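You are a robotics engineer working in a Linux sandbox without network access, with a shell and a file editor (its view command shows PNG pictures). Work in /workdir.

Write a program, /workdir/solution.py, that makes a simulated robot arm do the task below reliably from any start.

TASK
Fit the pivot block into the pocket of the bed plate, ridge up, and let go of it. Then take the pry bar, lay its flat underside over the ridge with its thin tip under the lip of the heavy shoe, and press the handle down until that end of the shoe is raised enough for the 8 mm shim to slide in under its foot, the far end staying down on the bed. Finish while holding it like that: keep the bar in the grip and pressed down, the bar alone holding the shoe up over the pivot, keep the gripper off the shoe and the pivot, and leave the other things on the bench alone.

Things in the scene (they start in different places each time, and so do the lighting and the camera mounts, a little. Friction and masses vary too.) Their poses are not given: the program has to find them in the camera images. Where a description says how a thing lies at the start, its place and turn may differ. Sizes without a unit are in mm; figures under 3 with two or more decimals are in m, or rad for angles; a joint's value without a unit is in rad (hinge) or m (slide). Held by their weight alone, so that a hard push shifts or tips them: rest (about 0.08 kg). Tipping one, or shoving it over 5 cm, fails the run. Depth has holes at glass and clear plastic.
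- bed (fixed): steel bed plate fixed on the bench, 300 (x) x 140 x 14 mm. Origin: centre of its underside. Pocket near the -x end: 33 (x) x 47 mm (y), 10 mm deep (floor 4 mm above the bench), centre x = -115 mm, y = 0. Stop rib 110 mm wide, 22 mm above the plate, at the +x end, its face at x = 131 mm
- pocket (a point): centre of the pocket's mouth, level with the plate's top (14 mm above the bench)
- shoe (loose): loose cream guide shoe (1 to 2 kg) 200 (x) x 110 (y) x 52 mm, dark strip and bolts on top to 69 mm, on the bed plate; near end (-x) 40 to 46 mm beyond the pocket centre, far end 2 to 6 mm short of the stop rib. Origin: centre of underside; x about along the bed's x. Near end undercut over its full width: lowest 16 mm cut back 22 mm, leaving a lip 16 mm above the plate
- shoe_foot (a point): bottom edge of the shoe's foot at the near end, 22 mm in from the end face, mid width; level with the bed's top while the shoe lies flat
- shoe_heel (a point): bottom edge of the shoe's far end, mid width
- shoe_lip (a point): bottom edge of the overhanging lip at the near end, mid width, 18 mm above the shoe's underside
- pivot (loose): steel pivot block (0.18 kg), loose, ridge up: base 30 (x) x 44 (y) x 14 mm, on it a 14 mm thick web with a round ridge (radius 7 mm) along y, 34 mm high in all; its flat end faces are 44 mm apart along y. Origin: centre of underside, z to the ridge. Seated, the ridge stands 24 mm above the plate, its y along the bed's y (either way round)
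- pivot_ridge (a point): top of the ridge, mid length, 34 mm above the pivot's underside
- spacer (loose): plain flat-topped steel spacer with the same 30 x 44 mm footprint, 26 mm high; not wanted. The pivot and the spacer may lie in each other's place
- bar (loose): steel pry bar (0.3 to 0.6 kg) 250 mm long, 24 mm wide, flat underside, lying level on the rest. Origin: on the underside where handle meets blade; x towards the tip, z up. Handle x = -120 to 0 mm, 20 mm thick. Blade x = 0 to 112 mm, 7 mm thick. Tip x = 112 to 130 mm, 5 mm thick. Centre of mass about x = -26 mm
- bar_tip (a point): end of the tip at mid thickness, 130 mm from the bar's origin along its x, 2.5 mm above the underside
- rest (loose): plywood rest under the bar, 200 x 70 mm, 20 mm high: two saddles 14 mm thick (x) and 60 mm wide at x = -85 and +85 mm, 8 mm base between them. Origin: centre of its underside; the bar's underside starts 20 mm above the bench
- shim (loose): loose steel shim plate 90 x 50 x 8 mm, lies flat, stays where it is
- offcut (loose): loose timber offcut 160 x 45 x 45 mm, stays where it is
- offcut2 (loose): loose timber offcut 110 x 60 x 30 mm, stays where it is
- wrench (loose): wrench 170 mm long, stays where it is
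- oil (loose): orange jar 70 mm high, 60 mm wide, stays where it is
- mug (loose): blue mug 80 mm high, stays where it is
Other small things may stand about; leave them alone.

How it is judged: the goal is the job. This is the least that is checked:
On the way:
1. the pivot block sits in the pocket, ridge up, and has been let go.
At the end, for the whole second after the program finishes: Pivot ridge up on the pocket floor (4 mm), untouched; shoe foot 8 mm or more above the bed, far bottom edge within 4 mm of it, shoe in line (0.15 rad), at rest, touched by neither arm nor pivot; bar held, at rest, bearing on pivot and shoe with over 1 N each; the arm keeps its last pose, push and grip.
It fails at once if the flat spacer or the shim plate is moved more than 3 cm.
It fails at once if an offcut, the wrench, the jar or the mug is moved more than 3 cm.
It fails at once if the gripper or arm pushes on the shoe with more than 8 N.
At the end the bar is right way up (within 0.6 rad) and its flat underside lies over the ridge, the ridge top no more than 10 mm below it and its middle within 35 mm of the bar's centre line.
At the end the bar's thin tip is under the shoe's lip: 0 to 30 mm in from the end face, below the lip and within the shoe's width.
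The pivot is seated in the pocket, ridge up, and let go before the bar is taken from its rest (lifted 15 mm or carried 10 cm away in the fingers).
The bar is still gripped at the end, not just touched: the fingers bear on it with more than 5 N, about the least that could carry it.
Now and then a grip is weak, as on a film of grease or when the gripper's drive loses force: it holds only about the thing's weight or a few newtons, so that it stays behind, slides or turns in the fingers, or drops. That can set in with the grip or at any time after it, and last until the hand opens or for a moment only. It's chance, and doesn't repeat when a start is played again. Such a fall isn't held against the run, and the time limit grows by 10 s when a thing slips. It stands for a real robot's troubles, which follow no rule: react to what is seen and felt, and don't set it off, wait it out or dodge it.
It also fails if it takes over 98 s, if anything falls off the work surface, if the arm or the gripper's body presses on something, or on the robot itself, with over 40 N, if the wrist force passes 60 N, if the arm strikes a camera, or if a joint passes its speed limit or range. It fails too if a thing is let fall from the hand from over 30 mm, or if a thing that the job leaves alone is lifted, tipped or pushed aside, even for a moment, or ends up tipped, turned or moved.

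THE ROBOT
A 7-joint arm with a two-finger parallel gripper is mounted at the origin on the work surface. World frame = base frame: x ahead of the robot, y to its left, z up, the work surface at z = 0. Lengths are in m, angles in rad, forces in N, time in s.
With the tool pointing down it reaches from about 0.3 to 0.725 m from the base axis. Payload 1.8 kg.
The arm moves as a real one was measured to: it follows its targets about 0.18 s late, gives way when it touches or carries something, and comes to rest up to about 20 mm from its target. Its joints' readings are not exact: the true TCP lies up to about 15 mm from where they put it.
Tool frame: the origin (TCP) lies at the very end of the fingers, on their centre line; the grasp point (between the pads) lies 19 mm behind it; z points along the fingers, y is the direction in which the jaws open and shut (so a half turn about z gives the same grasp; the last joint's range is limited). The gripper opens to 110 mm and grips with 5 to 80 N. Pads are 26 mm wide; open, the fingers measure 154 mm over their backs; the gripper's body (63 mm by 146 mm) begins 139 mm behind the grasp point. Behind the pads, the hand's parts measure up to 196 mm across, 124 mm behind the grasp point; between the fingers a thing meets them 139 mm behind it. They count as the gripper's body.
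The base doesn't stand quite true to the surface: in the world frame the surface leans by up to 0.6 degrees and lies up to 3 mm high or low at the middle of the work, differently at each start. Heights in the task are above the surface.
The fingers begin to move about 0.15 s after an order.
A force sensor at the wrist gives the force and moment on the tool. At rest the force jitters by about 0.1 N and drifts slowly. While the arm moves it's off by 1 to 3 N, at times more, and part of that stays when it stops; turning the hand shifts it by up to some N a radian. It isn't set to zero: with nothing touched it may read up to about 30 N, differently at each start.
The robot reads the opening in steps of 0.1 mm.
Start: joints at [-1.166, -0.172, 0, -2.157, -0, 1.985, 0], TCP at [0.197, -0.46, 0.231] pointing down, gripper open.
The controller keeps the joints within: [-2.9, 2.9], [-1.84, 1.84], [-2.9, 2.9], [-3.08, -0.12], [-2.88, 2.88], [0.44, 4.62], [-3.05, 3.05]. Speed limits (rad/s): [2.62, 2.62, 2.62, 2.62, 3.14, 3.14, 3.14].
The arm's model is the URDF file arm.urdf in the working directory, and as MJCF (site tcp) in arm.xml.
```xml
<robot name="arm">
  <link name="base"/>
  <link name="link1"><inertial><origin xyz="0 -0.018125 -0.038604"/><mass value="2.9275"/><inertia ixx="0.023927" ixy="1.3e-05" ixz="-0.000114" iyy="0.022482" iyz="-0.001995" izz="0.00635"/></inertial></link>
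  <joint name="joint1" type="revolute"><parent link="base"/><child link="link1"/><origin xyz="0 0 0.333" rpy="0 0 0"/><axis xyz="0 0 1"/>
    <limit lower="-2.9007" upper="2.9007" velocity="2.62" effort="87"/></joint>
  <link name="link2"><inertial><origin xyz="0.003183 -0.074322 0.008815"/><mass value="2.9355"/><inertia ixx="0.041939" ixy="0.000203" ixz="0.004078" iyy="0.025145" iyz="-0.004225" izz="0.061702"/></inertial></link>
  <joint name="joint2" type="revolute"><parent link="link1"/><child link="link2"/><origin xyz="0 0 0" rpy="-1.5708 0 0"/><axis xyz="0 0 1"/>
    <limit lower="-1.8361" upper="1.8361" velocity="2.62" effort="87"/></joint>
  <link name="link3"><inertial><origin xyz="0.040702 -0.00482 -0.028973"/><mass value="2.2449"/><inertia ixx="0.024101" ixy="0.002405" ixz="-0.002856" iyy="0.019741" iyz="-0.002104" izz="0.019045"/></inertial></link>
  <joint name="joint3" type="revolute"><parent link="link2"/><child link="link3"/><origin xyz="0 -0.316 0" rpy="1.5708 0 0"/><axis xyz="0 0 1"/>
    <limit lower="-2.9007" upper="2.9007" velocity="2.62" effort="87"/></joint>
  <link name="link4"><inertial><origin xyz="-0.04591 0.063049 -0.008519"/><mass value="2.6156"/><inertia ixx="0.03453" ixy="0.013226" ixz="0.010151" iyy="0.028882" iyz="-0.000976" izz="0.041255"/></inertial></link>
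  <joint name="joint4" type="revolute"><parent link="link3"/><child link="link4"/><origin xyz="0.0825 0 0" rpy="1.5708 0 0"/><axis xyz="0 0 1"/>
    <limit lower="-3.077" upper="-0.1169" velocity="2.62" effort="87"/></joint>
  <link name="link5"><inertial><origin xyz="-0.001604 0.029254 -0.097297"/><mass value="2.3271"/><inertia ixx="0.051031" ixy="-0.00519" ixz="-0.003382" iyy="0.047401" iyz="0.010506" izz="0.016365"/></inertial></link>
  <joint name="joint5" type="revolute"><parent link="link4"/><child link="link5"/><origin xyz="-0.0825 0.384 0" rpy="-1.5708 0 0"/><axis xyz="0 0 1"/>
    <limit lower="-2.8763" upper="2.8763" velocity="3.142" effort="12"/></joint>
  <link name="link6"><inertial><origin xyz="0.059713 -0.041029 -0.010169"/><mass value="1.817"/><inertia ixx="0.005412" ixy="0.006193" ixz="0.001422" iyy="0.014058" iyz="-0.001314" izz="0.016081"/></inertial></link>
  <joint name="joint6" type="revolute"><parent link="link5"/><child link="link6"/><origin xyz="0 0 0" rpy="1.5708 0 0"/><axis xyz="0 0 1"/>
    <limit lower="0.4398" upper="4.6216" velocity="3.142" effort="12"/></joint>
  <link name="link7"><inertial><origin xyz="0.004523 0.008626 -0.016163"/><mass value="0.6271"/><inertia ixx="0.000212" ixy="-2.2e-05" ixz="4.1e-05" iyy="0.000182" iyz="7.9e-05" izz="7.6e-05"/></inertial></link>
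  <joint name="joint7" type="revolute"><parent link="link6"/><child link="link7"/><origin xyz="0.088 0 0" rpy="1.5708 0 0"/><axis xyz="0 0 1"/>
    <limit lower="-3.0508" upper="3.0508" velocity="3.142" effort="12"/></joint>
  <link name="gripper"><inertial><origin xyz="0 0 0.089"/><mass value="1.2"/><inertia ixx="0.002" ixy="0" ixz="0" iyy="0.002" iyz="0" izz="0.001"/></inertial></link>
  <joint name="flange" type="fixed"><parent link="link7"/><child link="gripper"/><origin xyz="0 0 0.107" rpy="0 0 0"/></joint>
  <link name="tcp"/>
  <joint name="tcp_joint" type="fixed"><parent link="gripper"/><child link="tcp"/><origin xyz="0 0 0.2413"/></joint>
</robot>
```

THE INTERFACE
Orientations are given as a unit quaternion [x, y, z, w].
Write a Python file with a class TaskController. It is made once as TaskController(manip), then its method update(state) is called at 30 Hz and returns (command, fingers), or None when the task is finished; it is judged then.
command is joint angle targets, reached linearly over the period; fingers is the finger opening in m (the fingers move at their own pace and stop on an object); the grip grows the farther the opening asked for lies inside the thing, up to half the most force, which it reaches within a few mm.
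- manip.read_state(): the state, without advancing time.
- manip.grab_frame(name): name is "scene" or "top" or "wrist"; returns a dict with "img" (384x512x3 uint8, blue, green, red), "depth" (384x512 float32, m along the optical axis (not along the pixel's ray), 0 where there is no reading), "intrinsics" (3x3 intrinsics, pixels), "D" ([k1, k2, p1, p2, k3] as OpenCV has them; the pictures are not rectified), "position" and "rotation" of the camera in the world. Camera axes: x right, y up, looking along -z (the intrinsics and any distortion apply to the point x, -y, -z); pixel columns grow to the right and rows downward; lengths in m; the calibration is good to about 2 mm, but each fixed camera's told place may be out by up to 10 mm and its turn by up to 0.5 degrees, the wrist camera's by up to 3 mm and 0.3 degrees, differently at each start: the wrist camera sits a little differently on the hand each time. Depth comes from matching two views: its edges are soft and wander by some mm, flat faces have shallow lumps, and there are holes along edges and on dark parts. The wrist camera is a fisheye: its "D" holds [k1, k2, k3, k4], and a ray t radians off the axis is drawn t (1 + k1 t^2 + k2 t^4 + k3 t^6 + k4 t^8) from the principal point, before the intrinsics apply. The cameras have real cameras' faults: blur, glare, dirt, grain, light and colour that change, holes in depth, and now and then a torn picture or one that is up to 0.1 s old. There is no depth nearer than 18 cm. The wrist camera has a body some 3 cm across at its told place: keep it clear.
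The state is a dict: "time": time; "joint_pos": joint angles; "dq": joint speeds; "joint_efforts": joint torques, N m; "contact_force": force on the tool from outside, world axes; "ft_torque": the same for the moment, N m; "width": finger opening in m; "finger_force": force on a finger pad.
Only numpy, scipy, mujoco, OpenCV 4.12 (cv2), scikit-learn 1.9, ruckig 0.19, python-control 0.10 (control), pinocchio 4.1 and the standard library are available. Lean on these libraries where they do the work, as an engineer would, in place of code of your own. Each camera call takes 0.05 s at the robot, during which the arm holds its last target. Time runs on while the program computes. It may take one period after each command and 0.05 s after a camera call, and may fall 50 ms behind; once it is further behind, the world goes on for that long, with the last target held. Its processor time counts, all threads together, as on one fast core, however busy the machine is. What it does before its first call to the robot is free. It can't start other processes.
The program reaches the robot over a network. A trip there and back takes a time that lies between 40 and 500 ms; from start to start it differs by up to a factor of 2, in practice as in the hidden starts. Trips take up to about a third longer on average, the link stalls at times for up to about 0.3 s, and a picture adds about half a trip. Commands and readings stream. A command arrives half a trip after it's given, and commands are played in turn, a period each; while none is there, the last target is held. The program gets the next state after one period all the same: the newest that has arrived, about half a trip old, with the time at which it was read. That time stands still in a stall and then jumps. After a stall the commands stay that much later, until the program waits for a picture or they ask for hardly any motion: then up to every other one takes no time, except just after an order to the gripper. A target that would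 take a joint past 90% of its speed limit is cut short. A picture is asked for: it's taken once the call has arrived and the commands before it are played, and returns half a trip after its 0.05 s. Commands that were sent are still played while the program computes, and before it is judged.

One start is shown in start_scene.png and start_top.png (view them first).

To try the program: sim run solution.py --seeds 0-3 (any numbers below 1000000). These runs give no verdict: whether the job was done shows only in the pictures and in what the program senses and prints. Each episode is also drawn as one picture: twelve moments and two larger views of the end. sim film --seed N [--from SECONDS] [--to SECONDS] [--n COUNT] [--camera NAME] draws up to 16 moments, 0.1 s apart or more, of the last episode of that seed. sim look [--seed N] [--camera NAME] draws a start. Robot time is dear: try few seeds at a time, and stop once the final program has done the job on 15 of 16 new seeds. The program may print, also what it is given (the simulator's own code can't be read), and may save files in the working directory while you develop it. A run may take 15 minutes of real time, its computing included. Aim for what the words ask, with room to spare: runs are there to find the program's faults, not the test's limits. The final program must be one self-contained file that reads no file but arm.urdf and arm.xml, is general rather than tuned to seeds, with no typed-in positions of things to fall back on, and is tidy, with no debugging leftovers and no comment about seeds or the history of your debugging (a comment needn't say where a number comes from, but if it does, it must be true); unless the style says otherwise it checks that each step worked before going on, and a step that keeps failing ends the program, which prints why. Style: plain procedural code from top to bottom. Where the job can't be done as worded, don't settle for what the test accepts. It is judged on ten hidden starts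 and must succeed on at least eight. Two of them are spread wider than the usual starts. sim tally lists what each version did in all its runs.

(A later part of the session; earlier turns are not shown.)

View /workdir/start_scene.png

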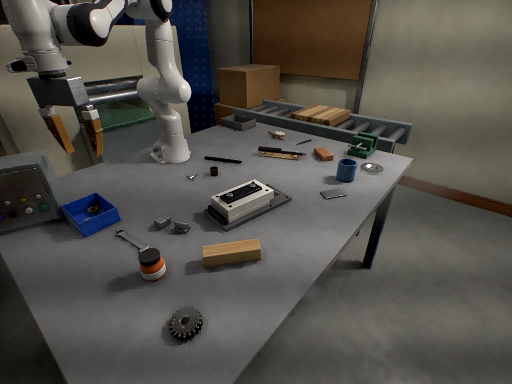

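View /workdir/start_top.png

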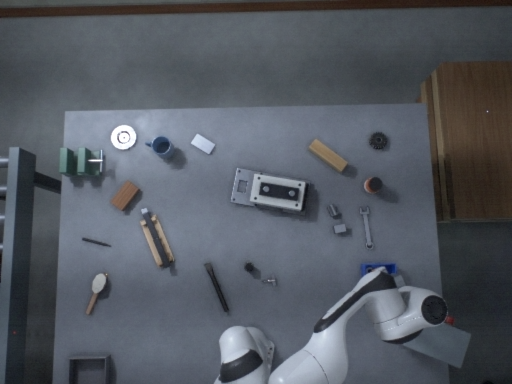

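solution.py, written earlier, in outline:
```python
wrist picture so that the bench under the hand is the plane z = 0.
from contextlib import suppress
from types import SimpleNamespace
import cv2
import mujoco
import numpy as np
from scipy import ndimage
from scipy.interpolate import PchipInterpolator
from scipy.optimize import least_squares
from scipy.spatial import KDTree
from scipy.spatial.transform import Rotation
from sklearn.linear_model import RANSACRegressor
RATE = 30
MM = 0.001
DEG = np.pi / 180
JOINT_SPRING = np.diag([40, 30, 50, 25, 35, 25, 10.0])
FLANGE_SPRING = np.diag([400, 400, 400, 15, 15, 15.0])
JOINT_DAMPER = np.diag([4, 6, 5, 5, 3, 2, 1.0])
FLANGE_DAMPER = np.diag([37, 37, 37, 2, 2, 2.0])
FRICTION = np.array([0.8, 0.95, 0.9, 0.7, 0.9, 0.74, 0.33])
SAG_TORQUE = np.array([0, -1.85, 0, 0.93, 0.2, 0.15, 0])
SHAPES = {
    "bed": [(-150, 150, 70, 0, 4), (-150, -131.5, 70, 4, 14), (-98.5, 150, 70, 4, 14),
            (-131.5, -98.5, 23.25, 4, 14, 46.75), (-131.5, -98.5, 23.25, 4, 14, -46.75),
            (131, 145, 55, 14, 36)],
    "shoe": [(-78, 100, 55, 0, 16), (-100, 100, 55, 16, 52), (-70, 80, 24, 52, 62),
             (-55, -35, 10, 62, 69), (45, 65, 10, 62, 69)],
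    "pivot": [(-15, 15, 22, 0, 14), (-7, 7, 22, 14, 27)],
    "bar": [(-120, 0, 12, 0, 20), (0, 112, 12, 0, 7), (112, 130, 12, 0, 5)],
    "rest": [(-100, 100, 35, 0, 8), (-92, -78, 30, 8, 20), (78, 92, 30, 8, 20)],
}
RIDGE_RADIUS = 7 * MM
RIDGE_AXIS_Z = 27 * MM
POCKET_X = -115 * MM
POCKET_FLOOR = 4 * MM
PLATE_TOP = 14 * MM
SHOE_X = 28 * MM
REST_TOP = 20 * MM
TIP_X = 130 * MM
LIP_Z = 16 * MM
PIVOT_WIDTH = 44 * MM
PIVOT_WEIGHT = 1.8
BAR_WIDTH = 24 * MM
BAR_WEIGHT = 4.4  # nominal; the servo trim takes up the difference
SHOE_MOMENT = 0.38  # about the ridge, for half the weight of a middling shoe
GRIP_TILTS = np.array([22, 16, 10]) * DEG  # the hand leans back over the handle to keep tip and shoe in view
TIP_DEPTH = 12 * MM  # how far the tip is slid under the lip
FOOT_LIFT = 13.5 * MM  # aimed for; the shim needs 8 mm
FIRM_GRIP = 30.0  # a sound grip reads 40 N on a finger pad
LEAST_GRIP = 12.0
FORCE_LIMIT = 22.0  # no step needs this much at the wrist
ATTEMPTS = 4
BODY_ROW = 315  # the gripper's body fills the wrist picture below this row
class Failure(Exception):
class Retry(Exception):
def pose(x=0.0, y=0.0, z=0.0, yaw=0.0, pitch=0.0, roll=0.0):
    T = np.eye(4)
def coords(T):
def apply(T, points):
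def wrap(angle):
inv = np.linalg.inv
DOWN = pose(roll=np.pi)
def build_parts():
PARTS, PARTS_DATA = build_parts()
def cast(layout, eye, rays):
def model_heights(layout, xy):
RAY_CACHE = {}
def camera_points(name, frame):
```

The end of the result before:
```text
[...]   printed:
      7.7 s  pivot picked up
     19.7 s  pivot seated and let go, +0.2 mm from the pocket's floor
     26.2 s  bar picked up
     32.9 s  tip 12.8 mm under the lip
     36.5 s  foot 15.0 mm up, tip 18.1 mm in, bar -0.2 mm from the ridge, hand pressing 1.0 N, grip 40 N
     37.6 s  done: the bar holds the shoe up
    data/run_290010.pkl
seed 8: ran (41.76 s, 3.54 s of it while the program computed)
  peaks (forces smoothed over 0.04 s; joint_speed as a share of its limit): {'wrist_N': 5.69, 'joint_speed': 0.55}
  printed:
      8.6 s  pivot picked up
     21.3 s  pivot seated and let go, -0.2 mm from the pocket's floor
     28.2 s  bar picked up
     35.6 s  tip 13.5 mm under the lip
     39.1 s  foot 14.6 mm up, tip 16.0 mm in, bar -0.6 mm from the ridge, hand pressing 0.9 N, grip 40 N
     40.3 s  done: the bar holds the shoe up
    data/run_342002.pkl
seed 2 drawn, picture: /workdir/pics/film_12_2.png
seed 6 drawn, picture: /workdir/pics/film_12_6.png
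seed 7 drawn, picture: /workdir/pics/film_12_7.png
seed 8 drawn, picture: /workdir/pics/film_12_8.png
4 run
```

```bash
cd /workdir; cat > t4.py <<'E'
import sys,pickle,glob
from solution import *
np.set_printoptions(precision=3,suppress=True,linewidth=200)
def solve(T):
    q=np.array([.3,.3,0,-1.8,0,2.1,1.5]); p=path_through([kinematics(q)[0],T])[0]
    try:
        for u in np.linspace(0,1,30): q=joints_for(p(u),q)
    except Failure: return np.nan
    return q[3]
for fn in sorted(glob.glob('data/run*')):
    log,fr,top=pickle.load(open(fn,'rb'))
    l=[l for f in fr for n,l,a in f['fits'] if n==['bed','shoe']][-1]
    sc=SimpleNamespace(fixture={'bed':l['bed'],'pivot':l['bed']@pose(POCKET_X,0,.004)})
    print(fn,coords(l['bed'])[[0,1,3]],'q4max',max(q[3] for _,_,q in log).round(2))
    for t in (22,16,10,0,-10):
        h=pose(-.021,0,-.002,pitch=-t*DEG)@DOWN
        print('   ',t,np.array([solve(bar_over_ridge(sc,s*DEG,r,g)@h) for s,r,g in ((-3,.055,0),(23,.03,0),(23,.01,.02),(23,-.025,.04),(0,-.025,.03))]))
E
python t4.py
```

```text
data/run_290010.pkl [ 0.485 -0.037 -1.728] q4max -1.72
    22 [-1.889 -2.19  -2.148 -2.068 -1.687]
    16 [-1.983 -2.249 -2.212 -2.14  -1.801]
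    10 [-2.071 -2.297 -2.265 -2.201 -1.906]
    0 [-2.198 -2.345 -2.324 -2.277 -2.059]
    -10 [-2.295 -2.363 -2.352 -2.322 -2.181]
data/run_312641.pkl [ 0.493 -0.046 -1.521] q4max -1.86
    22 [-2.123 -2.32  -2.286 -2.223 -1.979]
    16 [-2.192 -2.353 -2.322 -2.266 -2.061]
    10 [-2.254 -2.373 -2.348 -2.301 -2.136]
    0 [-2.338 -2.383 -2.367 -2.335 -2.243]
    -10 [-2.39  -2.368 -2.362 -2.346 -2.319]
data/run_314043.pkl [ 0.529  0.062 -1.819] q4max -0.88
    22 [-1.298 -1.815 -1.761 -1.649 -0.815]
    16 [-1.465 -1.915 -1.867 -1.767 -1.125]
    10 [-1.609 -2.    -1.958 -1.87  -1.332]
    0 [-1.811 -2.103 -2.073 -2.006 -1.595]
    -10 [-1.972 -2.16  -2.143 -2.095 -1.795]
data/run_314052.pkl [ 0.652 -0.044 -1.819] q4max -0.51
    22 [-0.65  -1.387 -1.326 -1.193    nan]
    16 [-0.98  -1.487 -1.435 -1.326    nan]
    10 [-1.167 -1.567 -1.524 -1.433 -0.716]
    0 [-1.39  -1.664 -1.634 -1.567 -1.143]
    -10 [-1.547 -1.719 -1.701 -1.655 -1.37 ]
data/run_314474.pkl [ 0.496 -0.022 -1.693] q4max -1.7
    22 [-1.858 -2.158 -2.117 -2.037 -1.655]
    16 [-1.953 -2.217 -2.18  -2.108 -1.77 ]
    10 [-2.04  -2.264 -2.232 -2.169 -1.875]
    0 [-2.166 -2.312 -2.291 -2.244 -2.028]
    -10 [-2.262 -2.329 -2.318 -2.289 -2.149]
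data/run_316256.pkl [ 0.534 -0.138 -1.298] q4max -2.16
    22 [-2.415 -2.426 -2.406 -2.374 -2.364]
    16 [-2.441 -2.405 -2.388 -2.364 -2.399]
    10 [-2.459 -2.374 -2.361 -2.345 -2.427]
    0 [-2.462 -2.306 -2.301 -2.299 -2.45 ]
    -10 [-2.426 -2.222 -2.225 -2.239 -2.44 ]
data/run_342002.pkl [ 0.499 -0.027 -1.405] q4max -1.69
    22 [-2.2   -2.362 -2.33  -2.272 -2.073]
    16 [-2.26  -2.385 -2.357 -2.306 -2.145]
    10 [-2.313 -2.396 -2.373 -2.331 -2.211]
    0 [-2.383 -2.391 -2.377 -2.351 -2.303]
    -10 [-2.419 -2.364 -2.359 -2.349 -2.364]
data/run_351687.pkl [ 0.636  0.052 -1.648] q4max -0.63
    22 [-0.982 -1.504 -1.45  -1.335    nan]
    16 [-1.172 -1.592 -1.545 -1.448 -0.696]
    10 [-1.319 -1.664 -1.624 -1.541 -1.012]
    0 [-1.508 -1.748 -1.72  -1.659 -1.298]
    -10 [-1.648 -1.795 -1.778 -1.736 -1.49 ]
```

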